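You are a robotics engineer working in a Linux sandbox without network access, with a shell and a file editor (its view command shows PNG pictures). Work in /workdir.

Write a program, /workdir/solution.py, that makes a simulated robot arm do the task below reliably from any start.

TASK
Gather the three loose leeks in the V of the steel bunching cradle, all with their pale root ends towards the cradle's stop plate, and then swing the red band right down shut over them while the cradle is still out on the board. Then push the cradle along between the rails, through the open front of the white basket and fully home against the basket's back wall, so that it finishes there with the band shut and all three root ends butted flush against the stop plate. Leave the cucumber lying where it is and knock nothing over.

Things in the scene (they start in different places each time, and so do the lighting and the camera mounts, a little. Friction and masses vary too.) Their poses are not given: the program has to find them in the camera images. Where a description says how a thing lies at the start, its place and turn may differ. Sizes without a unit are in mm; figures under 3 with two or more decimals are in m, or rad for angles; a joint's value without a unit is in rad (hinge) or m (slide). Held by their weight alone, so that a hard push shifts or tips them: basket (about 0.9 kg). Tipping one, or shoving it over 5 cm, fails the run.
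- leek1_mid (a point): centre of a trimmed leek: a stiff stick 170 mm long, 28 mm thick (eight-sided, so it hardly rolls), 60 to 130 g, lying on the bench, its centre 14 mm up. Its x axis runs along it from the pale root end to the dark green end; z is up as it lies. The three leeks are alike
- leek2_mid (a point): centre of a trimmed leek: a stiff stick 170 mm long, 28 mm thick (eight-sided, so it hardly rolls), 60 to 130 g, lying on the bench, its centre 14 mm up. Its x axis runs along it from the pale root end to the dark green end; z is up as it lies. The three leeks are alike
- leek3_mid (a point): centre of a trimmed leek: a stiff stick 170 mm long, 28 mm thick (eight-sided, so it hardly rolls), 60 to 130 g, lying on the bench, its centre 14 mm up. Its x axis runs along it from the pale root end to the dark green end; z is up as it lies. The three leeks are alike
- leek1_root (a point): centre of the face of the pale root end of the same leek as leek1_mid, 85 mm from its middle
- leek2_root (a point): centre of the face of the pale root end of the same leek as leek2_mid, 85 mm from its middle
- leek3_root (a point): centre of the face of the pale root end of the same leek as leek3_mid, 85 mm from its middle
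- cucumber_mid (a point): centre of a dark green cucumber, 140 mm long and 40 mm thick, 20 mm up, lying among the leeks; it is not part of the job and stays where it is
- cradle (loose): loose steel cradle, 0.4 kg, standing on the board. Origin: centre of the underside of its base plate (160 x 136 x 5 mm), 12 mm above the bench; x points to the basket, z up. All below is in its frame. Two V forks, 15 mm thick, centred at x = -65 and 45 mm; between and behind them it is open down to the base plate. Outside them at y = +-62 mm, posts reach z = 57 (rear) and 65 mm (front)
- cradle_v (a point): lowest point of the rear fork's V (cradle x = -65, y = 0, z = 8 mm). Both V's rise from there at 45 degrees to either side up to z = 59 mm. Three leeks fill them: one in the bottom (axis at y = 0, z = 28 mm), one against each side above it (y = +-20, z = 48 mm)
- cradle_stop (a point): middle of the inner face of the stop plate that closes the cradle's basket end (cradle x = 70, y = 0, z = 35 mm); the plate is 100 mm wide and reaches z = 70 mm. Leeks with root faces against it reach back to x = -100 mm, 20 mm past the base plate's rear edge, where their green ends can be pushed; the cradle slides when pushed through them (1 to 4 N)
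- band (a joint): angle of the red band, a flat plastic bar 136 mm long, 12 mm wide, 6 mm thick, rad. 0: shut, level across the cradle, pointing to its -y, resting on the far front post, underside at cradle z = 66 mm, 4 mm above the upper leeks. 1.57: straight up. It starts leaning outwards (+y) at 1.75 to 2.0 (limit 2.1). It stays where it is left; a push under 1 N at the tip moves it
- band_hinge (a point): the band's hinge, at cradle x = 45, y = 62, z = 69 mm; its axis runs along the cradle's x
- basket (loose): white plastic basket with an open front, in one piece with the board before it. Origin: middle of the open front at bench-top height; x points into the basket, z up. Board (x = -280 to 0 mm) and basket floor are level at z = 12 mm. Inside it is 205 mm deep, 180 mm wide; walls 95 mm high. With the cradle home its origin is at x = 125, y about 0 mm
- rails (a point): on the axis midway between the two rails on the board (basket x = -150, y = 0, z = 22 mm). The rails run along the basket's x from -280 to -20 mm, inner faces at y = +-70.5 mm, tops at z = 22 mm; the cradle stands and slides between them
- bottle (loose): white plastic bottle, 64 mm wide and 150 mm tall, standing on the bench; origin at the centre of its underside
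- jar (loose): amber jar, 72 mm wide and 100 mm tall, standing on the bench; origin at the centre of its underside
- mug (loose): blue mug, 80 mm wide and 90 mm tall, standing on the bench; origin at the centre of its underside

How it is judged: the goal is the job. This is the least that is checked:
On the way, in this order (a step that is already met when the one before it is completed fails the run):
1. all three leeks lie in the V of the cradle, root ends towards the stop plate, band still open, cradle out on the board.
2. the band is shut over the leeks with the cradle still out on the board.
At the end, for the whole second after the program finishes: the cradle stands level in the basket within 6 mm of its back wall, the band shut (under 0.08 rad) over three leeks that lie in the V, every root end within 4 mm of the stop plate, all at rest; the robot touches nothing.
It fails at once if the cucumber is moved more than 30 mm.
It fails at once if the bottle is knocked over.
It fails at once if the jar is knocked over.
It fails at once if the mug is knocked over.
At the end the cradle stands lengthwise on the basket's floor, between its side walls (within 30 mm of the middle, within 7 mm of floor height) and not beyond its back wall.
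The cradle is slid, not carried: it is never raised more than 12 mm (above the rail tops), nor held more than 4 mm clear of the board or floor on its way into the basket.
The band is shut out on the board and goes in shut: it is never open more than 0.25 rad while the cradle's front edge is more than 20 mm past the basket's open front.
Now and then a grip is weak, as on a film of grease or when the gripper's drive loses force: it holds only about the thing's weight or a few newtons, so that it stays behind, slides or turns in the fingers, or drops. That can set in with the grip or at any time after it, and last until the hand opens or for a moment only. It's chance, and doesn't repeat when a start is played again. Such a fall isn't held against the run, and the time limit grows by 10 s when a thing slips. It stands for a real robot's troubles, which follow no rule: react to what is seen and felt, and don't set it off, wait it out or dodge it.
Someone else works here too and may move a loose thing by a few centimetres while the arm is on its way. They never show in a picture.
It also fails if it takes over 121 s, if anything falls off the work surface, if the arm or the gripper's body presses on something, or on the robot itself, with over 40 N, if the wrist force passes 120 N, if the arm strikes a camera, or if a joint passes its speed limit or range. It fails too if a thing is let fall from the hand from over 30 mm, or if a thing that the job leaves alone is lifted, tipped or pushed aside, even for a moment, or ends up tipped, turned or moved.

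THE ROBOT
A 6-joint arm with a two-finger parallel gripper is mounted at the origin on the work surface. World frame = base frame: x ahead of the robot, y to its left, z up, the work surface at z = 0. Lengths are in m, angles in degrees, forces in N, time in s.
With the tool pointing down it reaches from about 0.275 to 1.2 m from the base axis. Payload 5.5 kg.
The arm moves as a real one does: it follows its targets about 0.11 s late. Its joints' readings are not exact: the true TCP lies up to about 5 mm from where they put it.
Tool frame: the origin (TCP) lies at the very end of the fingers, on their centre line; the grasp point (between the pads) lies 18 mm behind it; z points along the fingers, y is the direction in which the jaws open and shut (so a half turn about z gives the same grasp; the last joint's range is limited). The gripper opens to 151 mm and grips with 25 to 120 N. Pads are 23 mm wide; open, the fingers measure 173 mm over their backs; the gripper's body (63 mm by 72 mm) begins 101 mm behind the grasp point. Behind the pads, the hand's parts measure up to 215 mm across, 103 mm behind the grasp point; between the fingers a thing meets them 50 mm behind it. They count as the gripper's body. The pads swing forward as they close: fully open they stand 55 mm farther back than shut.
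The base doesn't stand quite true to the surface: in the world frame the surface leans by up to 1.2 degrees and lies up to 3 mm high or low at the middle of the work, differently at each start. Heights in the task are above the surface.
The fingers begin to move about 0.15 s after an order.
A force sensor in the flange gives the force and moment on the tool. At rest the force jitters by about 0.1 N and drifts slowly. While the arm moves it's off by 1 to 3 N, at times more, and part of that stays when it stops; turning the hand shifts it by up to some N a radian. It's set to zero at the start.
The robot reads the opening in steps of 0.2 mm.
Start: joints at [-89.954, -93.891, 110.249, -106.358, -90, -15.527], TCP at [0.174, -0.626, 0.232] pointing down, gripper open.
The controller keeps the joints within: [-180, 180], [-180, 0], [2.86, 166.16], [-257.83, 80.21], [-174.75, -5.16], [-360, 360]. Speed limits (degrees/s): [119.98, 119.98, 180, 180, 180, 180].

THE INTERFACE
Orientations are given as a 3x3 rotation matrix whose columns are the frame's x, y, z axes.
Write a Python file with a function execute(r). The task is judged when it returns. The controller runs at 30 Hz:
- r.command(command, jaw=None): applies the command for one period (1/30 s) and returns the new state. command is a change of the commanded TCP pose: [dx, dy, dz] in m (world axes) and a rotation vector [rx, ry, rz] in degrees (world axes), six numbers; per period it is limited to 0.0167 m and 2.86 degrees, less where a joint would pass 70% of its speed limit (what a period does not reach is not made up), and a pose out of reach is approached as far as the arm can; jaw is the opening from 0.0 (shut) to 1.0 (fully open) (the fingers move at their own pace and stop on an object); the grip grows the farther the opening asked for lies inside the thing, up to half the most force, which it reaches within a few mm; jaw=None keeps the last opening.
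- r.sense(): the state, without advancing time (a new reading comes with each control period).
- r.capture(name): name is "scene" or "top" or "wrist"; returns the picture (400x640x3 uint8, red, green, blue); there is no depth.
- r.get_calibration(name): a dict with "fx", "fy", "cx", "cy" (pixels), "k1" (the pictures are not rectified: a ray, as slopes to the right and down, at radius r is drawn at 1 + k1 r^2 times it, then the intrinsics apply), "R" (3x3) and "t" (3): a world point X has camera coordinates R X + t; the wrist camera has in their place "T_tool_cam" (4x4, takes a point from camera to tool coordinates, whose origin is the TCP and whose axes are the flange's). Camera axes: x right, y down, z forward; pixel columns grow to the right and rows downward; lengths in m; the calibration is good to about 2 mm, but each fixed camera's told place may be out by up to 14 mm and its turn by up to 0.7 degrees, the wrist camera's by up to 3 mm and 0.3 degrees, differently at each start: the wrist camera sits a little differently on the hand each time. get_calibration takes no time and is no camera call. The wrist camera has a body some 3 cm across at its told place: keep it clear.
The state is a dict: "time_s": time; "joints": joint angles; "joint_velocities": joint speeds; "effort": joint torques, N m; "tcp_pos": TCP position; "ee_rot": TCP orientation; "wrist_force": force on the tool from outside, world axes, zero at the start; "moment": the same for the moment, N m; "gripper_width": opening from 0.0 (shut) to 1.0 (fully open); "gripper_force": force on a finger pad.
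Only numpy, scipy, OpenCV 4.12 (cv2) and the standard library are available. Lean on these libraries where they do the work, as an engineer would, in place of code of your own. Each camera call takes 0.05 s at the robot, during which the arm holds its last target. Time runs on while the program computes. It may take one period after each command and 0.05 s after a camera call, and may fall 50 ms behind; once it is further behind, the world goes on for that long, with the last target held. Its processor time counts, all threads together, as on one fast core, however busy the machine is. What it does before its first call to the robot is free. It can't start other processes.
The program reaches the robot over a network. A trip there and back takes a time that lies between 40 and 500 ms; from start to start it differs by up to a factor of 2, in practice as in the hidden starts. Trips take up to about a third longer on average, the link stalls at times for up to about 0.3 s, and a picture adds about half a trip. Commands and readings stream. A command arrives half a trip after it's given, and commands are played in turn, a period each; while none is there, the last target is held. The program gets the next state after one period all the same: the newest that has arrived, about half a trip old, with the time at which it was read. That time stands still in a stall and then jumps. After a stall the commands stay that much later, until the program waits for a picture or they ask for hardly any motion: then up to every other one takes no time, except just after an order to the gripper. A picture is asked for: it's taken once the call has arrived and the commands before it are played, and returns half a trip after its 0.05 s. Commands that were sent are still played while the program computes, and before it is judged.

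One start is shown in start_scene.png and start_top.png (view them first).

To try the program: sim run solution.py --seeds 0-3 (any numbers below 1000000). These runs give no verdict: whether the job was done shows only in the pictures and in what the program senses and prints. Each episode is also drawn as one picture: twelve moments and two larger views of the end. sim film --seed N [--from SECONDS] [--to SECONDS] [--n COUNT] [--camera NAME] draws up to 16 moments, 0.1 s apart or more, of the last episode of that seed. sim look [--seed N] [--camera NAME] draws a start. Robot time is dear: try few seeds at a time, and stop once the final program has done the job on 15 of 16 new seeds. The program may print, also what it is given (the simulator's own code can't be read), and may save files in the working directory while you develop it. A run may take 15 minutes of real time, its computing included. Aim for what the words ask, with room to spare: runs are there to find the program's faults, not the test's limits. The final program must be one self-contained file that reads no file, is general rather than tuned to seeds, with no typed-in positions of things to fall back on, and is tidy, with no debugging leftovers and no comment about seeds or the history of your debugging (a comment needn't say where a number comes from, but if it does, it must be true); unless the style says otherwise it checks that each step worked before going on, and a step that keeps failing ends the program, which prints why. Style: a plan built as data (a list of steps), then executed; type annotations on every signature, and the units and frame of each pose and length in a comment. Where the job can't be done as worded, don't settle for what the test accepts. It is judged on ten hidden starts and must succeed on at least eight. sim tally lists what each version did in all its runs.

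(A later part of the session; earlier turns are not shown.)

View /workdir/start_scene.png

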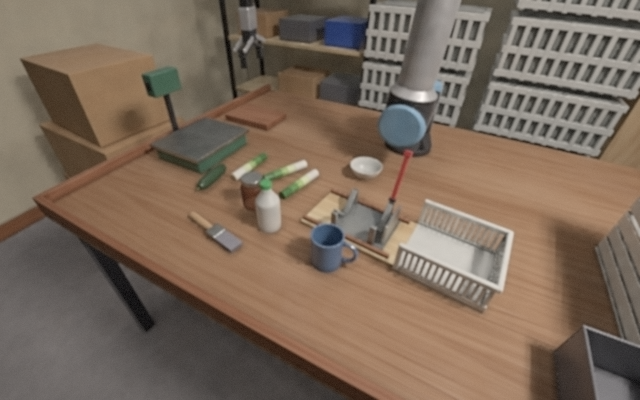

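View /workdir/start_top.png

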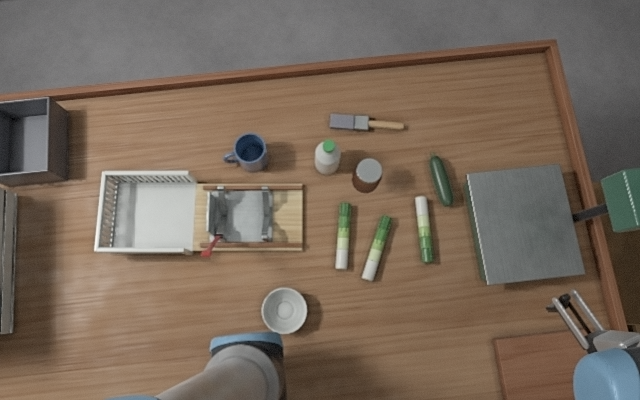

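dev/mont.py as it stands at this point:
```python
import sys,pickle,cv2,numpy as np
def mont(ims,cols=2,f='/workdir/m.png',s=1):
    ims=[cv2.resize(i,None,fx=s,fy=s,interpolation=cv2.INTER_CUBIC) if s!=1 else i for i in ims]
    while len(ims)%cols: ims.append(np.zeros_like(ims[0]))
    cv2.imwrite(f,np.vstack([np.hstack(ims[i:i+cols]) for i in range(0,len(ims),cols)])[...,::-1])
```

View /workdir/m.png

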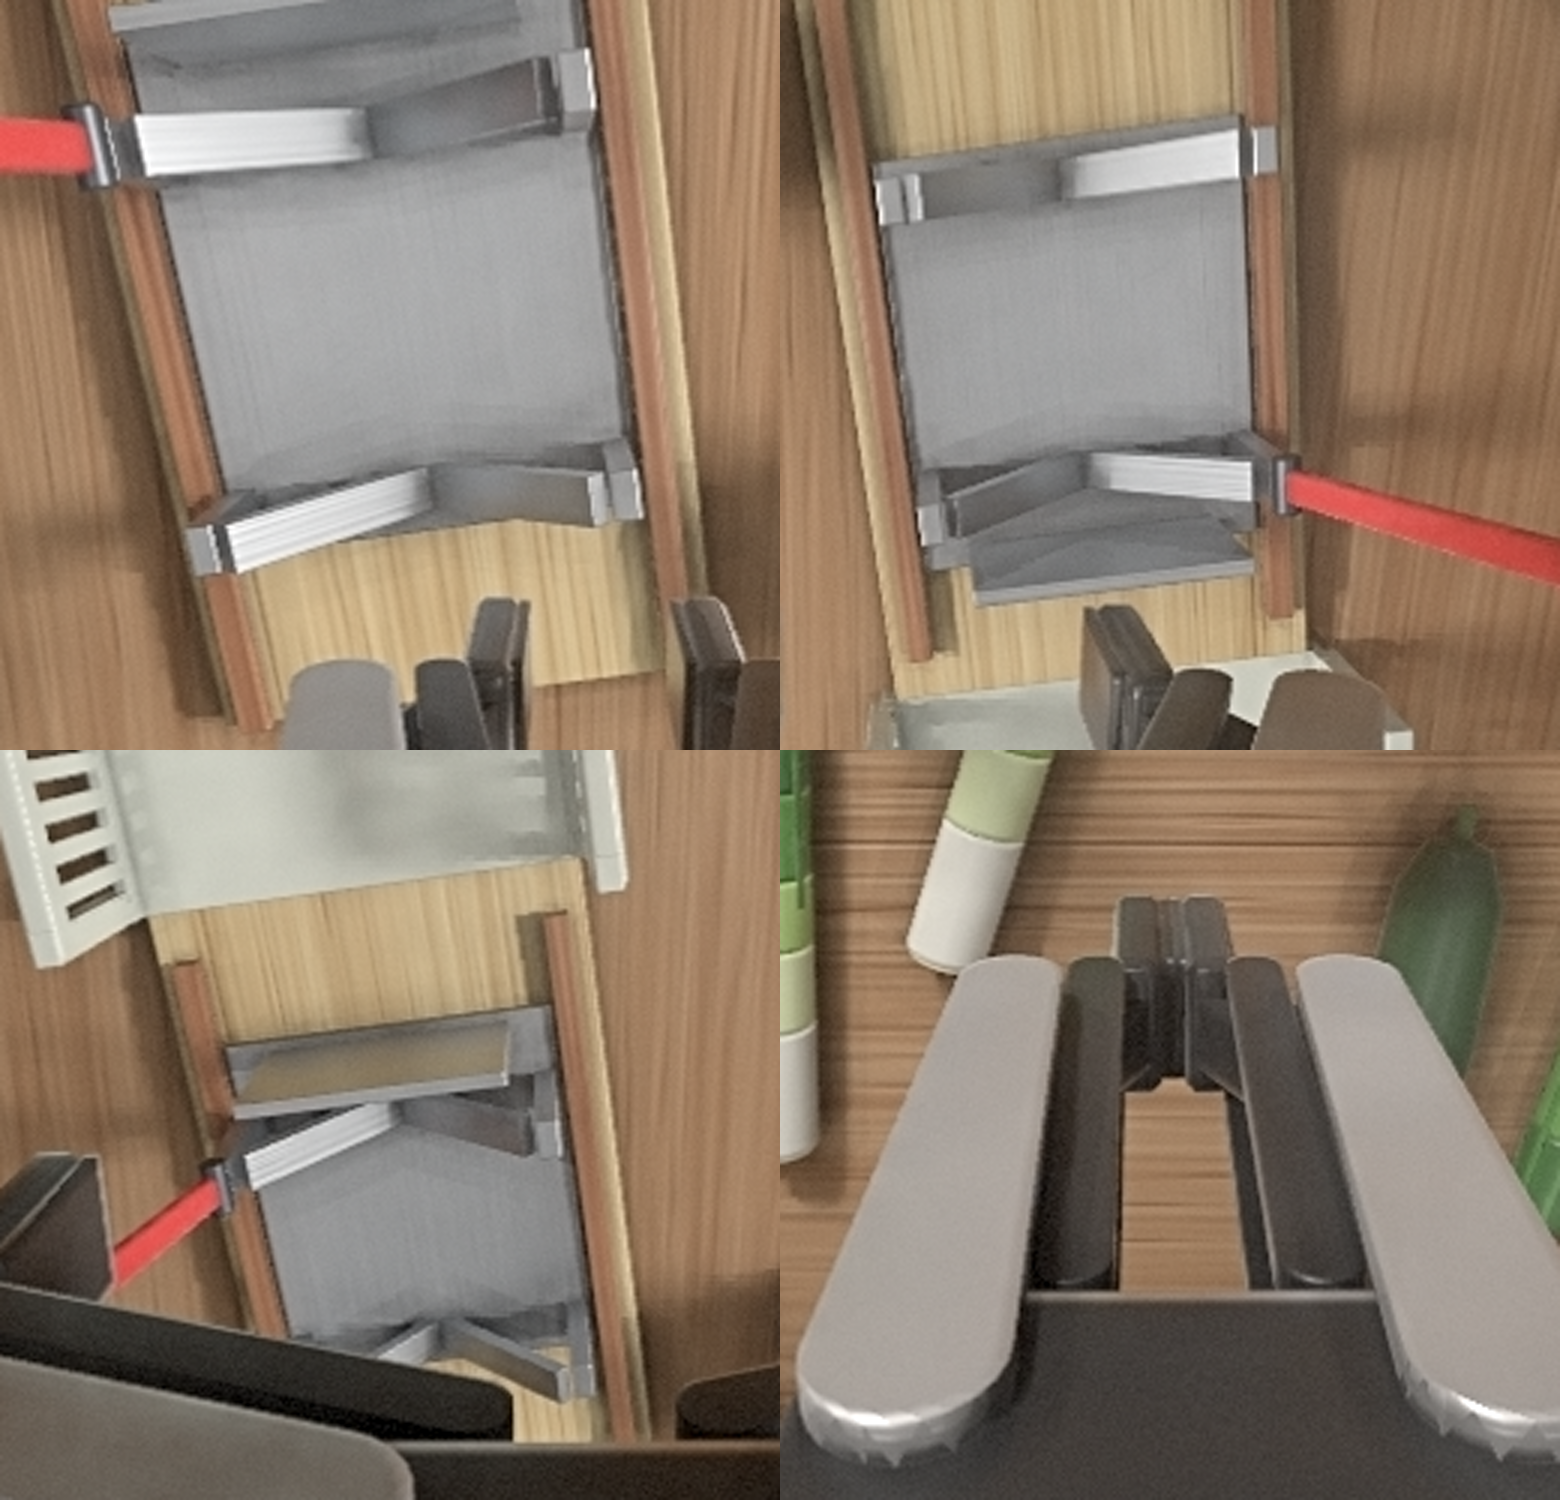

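```bash
cd /workdir; for s in $(seq 6 29); do sim look --seed $s --camera top >/dev/null; done; python3 -c "
import cv2,numpy as np
im=[cv2.imread(f'pics/look_{i}.png')[70:340,170:530] for i in range(9,33)]
for k,i in enumerate(im): cv2.putText(i,str(k+6),(5,20),0,0.7,(0,255,255),2)
cv2.imwrite('m.png',cv2.resize(np.vstack([np.hstack(im[i:i+4]) for i in range(0,24,4)]),None,fx=1.2,fy=1.2,interpolation=cv2.INTER_CUBIC))"
```

View /workdir/m.png

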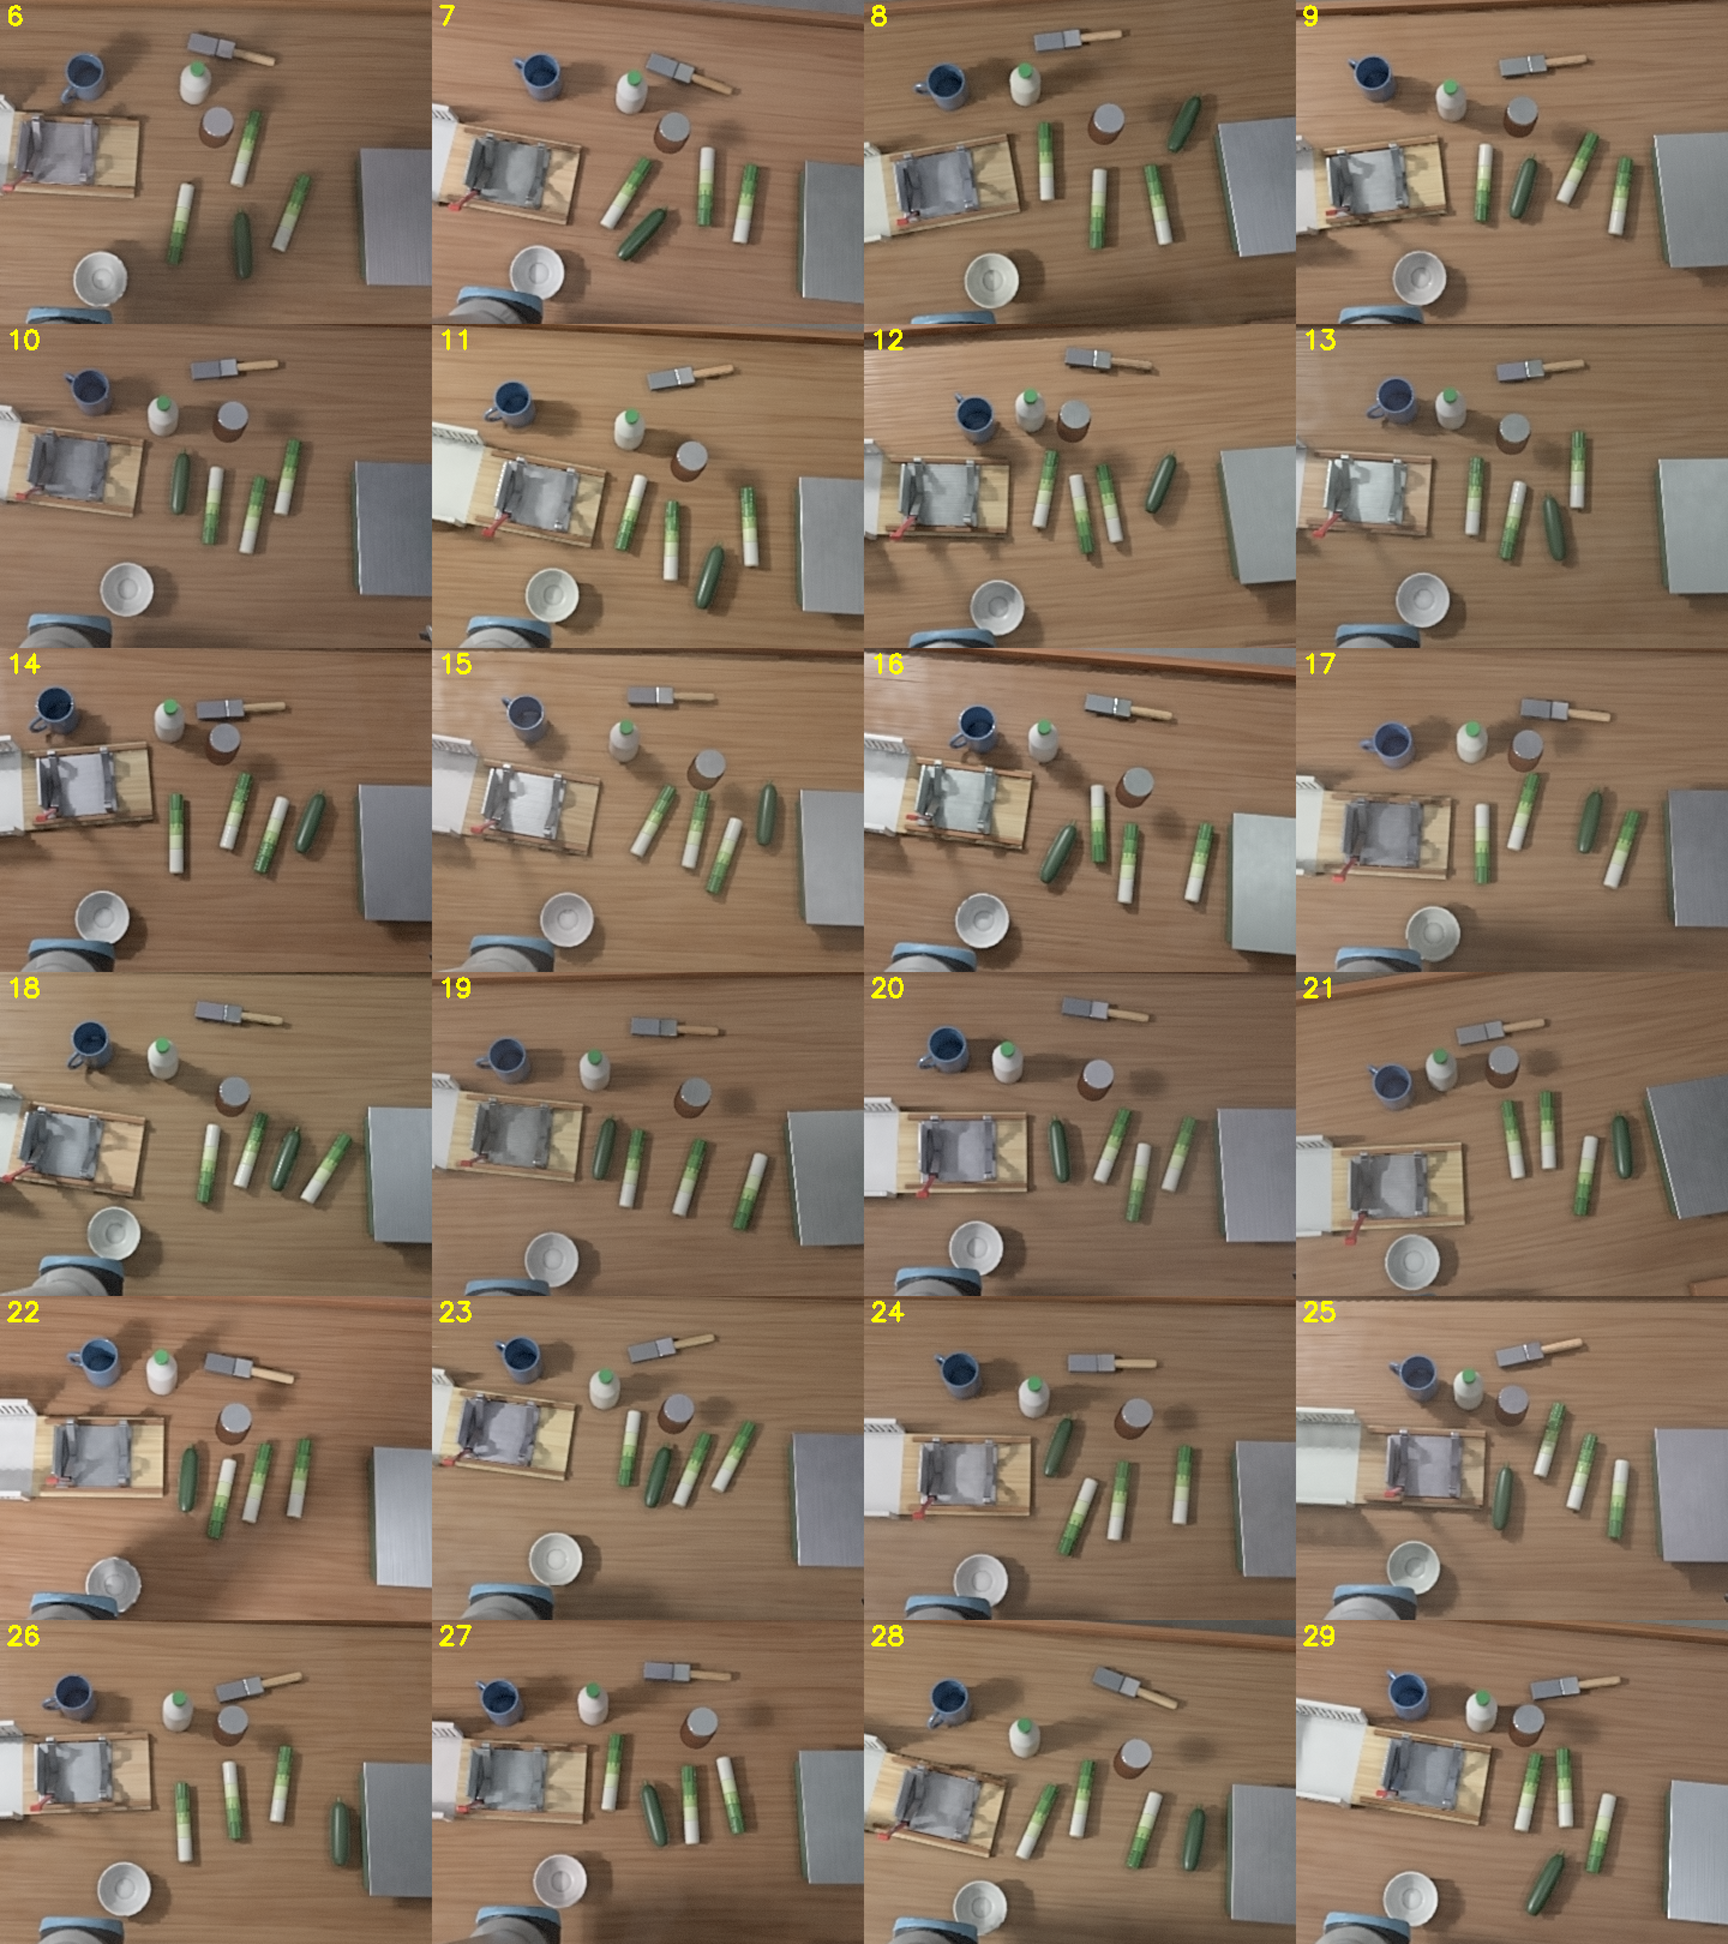

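```bash
cd /workdir; mkdir -p dev/d; rm dev/p1_*.pkl.bak 2>/dev/null; cat > dev/probe2.py <<'E'
import numpy as np, pickle
def execute(r):
    s=r.sense(); p=s['tcp_pos'].copy(); psi=np.degrees(np.arctan2(s['ee_rot'][1,0],s['ee_rot'][0,0]))
    out=[]
    def go(q,a,jaw=None):
        nonlocal p,psi
        q=np.array(q,float); T=max(np.linalg.norm(q-p)/0.35*1.5,abs(a-psi)/80*1.5,0.5); n=int(T*30)
        u=np.linspace(0,1,n+1); u=u*u*(3-2*u)
        for d in np.diff(u): r.command([*(d*(q-p)),0,0,d*(a-psi)],jaw)
        p,psi=q,a
        for i in range(6): r.command([0]*6,jaw)
    def snap(n='wrist'):
        im=r.capture(n); s=r.sense(); out.append((n,im,s,r.get_calibration(n)))
    snap('top');snap()
    go([0.53,-0.25,0.25],0,0.0); snap()
    go([0.55,0.07,0.22],90,0.3); snap()
    go([0.55,0.10,0.15],90,0.185); snap()
    k=int(abs(out[0][3]['t'][0])*1e6)%100000
    pickle.dump(out,open(f'/workdir/dev/d/p2_{k}.pkl','wb')); print(k,[round(o[2]['time_s'],2) for o in out])
E
sim run dev/probe2.py --seeds 6-13 | grep -v peaks; ls dev/d
```

```text
seed 6: ran (8.26 s)
  printed:
    88586 [0.23, 0.64, 3.51, 5.78, 6.83]
seed 7: ran (8.58 s)
  printed:
    4900 [0.38, 0.78, 3.6, 5.97, 7.17]
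seed 8: ran (8.09 s)
  printed:
    24306 [0.27, 0.62, 3.43, 5.67, 6.71]
seed 9: ran (8.89 s)
  printed:
    30631 [0.41, 0.95, 3.87, 6.24, 7.43]
seed 10: ran (8.22 s)
  printed:
    83414 [0.23, 0.57, 3.33, 5.77, 6.83]
seed 11: ran (8.5 s)
  printed:
    78877 [0.33, 0.7, 3.55, 5.94, 7.06]
seed 12: ran (8.4 s)
  printed:
    14726 [0.26, 0.72, 3.56, 5.87, 7.0]
seed 13: ran (8.68 s)
  printed:
    42862 [0.33, 0.72, 3.64, 6.02, 7.26]
seed 6 drawn, picture: /workdir/pics/film_11_6.png
seed 7 drawn, picture: /workdir/pics/film_11_7.png
seed 8 drawn, picture: /workdir/pics/film_11_8.png
seed 9 drawn, picture: /workdir/pics/film_11_9.png
seed 10 drawn, picture: /workdir/pics/film_11_10.png
seed 11 drawn, picture: /workdir/pics/film_11_11.png
seed 12 drawn, picture: /workdir/pics/film_11_12.png
seed 13 drawn, picture: /workdir/pics/film_11_13.png
8 run
p2_14726.pkl
p2_24306.pkl
p2_30631.pkl
p2_42862.pkl
p2_4900.pkl
p2_78877.pkl
p2_83414.pkl
p2_88586.pkl
```

```bash
cd /workdir/dev; for p in 6:88586 7:4900 8:24306 9:30631 10:83414 11:78877 12:14726 13:42862; do mv d/p2_${p#*:}.pkl d/s${p%:*}.pkl; done; mv p1_62313.pkl d/p1.pkl; python3 -c "
from mont import *
ims=[]
for s in range(6,14):
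    o=pickle.load(open(f'd/s{s}.pkl','rb')); ims+=[x[1] for x in o[2:]]
    print(o[1][3]['T_tool_cam'][:3,3],o[1][3]['T_tool_cam'][:3,2],o[1][3]['fx'],o[1][3]['cx'],o[1][3]['k1'],o[0][3]['fx'], -o[0][3]['R'].T@o[0][3]['t'])
mont(ims,3,s=0.85)
"
```

View /workdir/m.png

```text
[ 0.08227929 -0.00652338 -0.22316214] [-3.06620827e-01 -5.41092600e-05  9.51831742e-01] 383.4155571905511 321.76920241043297 -0.012323143475632717 462.31342694352526 [ 0.34443807 -0.17104087  1.21178106]
[ 0.08227892 -0.0065237  -0.22316139] [-3.06620827e-01 -5.41092600e-05  9.51831742e-01] 383.4155571905511 321.76920241043297 -0.012323143475632717 462.31342694352526 [ 0.27306459 -0.18510741  1.19287594]
[ 0.08228008 -0.00652323 -0.22316118] [-3.06620827e-01 -5.41092600e-05  9.51831742e-01] 383.4155571905511 321.76920241043297 -0.012323143475632717 462.31342694352526 [ 0.33382881 -0.14801353  1.21213186]
[ 0.08227929 -0.0065234  -0.22316202] [-3.06620827e-01 -5.41092600e-05  9.51831742e-01] 383.4155571905511 321.76920241043297 -0.012323143475632717 462.31342694352526 [ 0.32542965 -0.14220673  1.21925061]
[ 0.08227923 -0.00652333 -0.22316251] [-3.06620827e-01 -5.41092600e-05  9.51831742e-01] 383.4155571905511 321.76920241043297 -0.012323143475632717 462.31342694352526 [ 0.34765543 -0.17843762  1.2244958 ]
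[ 0.08227955 -0.00652355 -0.22316081] [-3.06620827e-01 -5.41092600e-05  9.51831742e-01] 383.4155571905511 321.76920241043297 -0.012323143475632717 462.31342694352526 [ 0.28674122 -0.15498115  1.21734512]
[ 0.08227991 -0.00652305 -0.2231624 ] [-3.06620827e-01 -5.41092600e-05  9.51831742e-01] 383.4155571905511 321.76920241043297 -0.012323143475632717 462.31342694352526 [ 0.29320546 -0.13555761  1.19988271]
[ 0.08227947 -0.00652341 -0.22316161] [-3.06620827e-01 -5.41092600e-05  9.51831742e-01] 383.4155571905511 321.76920241043297 -0.012323143475632717 462.31342694352526 [ 0.34200749 -0.16140581  1.22418367]
```

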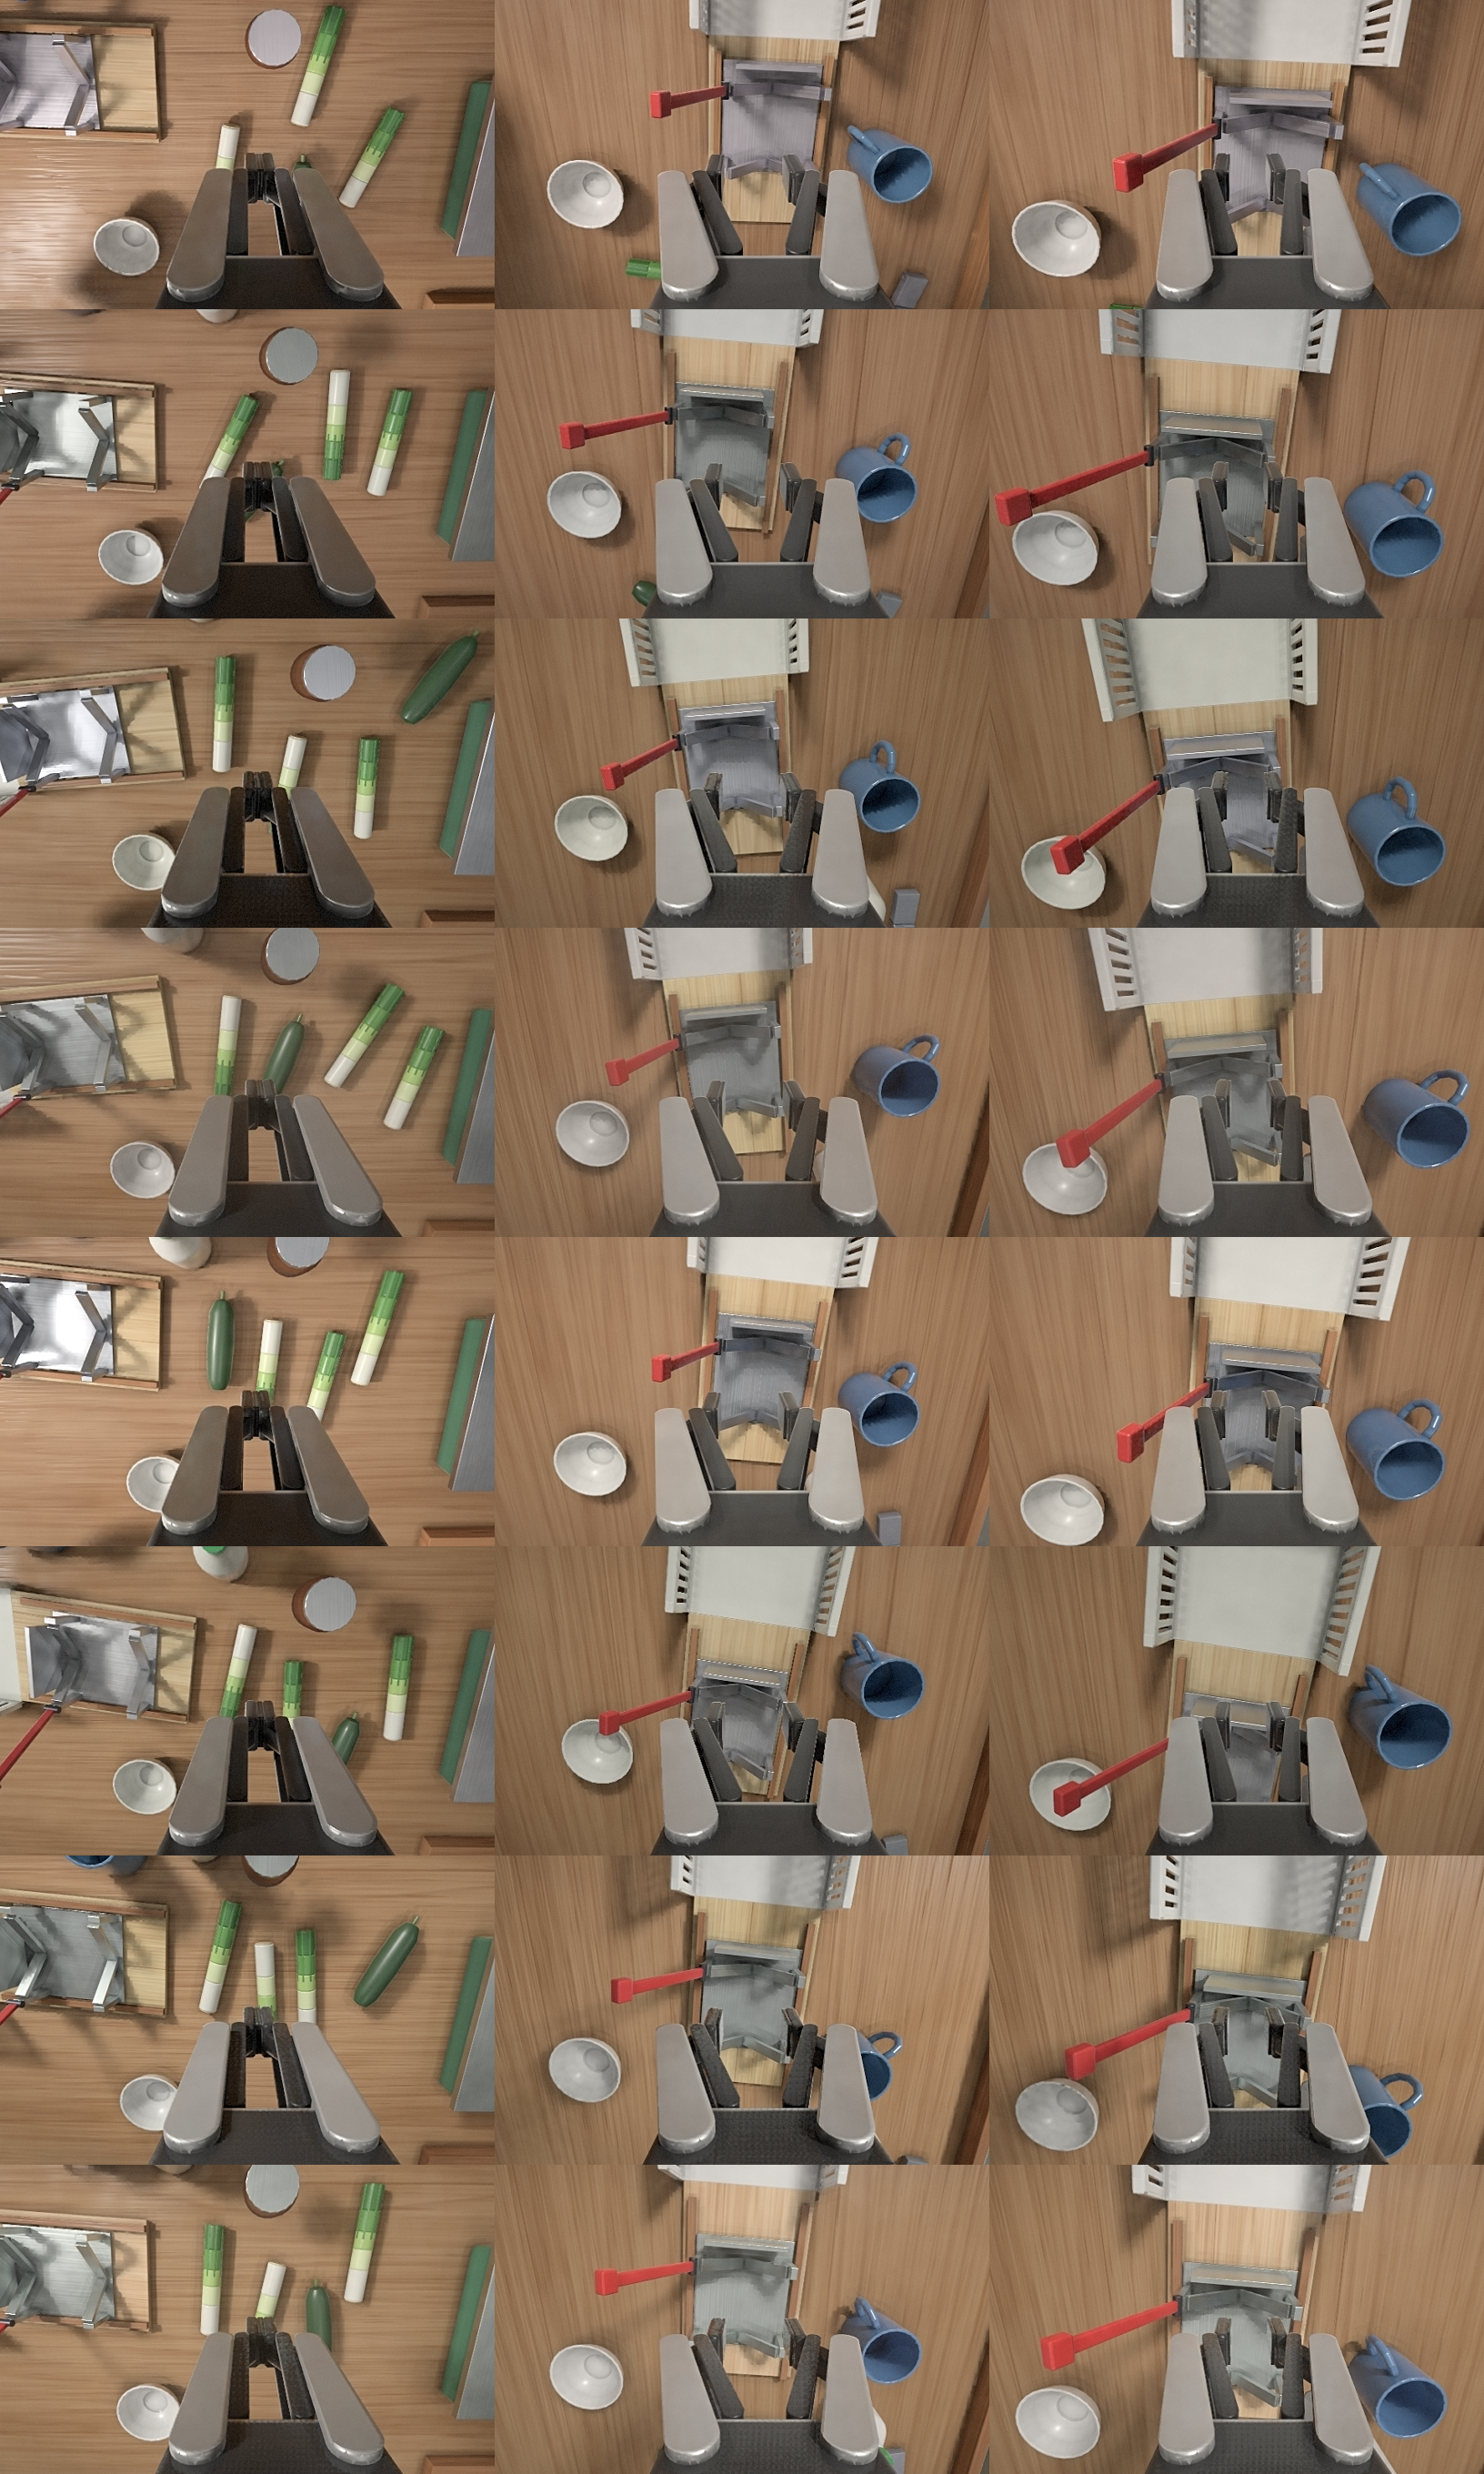

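```bash
cd /workdir/dev; python3 -c "
from mont import *
ims=[]
for s,k in [(7,2),(13,3),(9,0),(12,0),(6,4)]:
    im=pickle.load(open(f'd/s{s}.pkl','rb'))[k][1]
    L=np.log(im.astype(np.float32)+8)
    g=lambda a,lo,hi:np.repeat(np.clip((a-lo)/(hi-lo)*255,0,255).astype(np.uint8)[...,None],3,2)
    ims+=[im,g(L[...,0]-L[...,1],-0.4,0.4),g(L[...,0]-L[...,2],-0.2,0.8)]
mont(ims,3)
"
```

View /workdir/m.png

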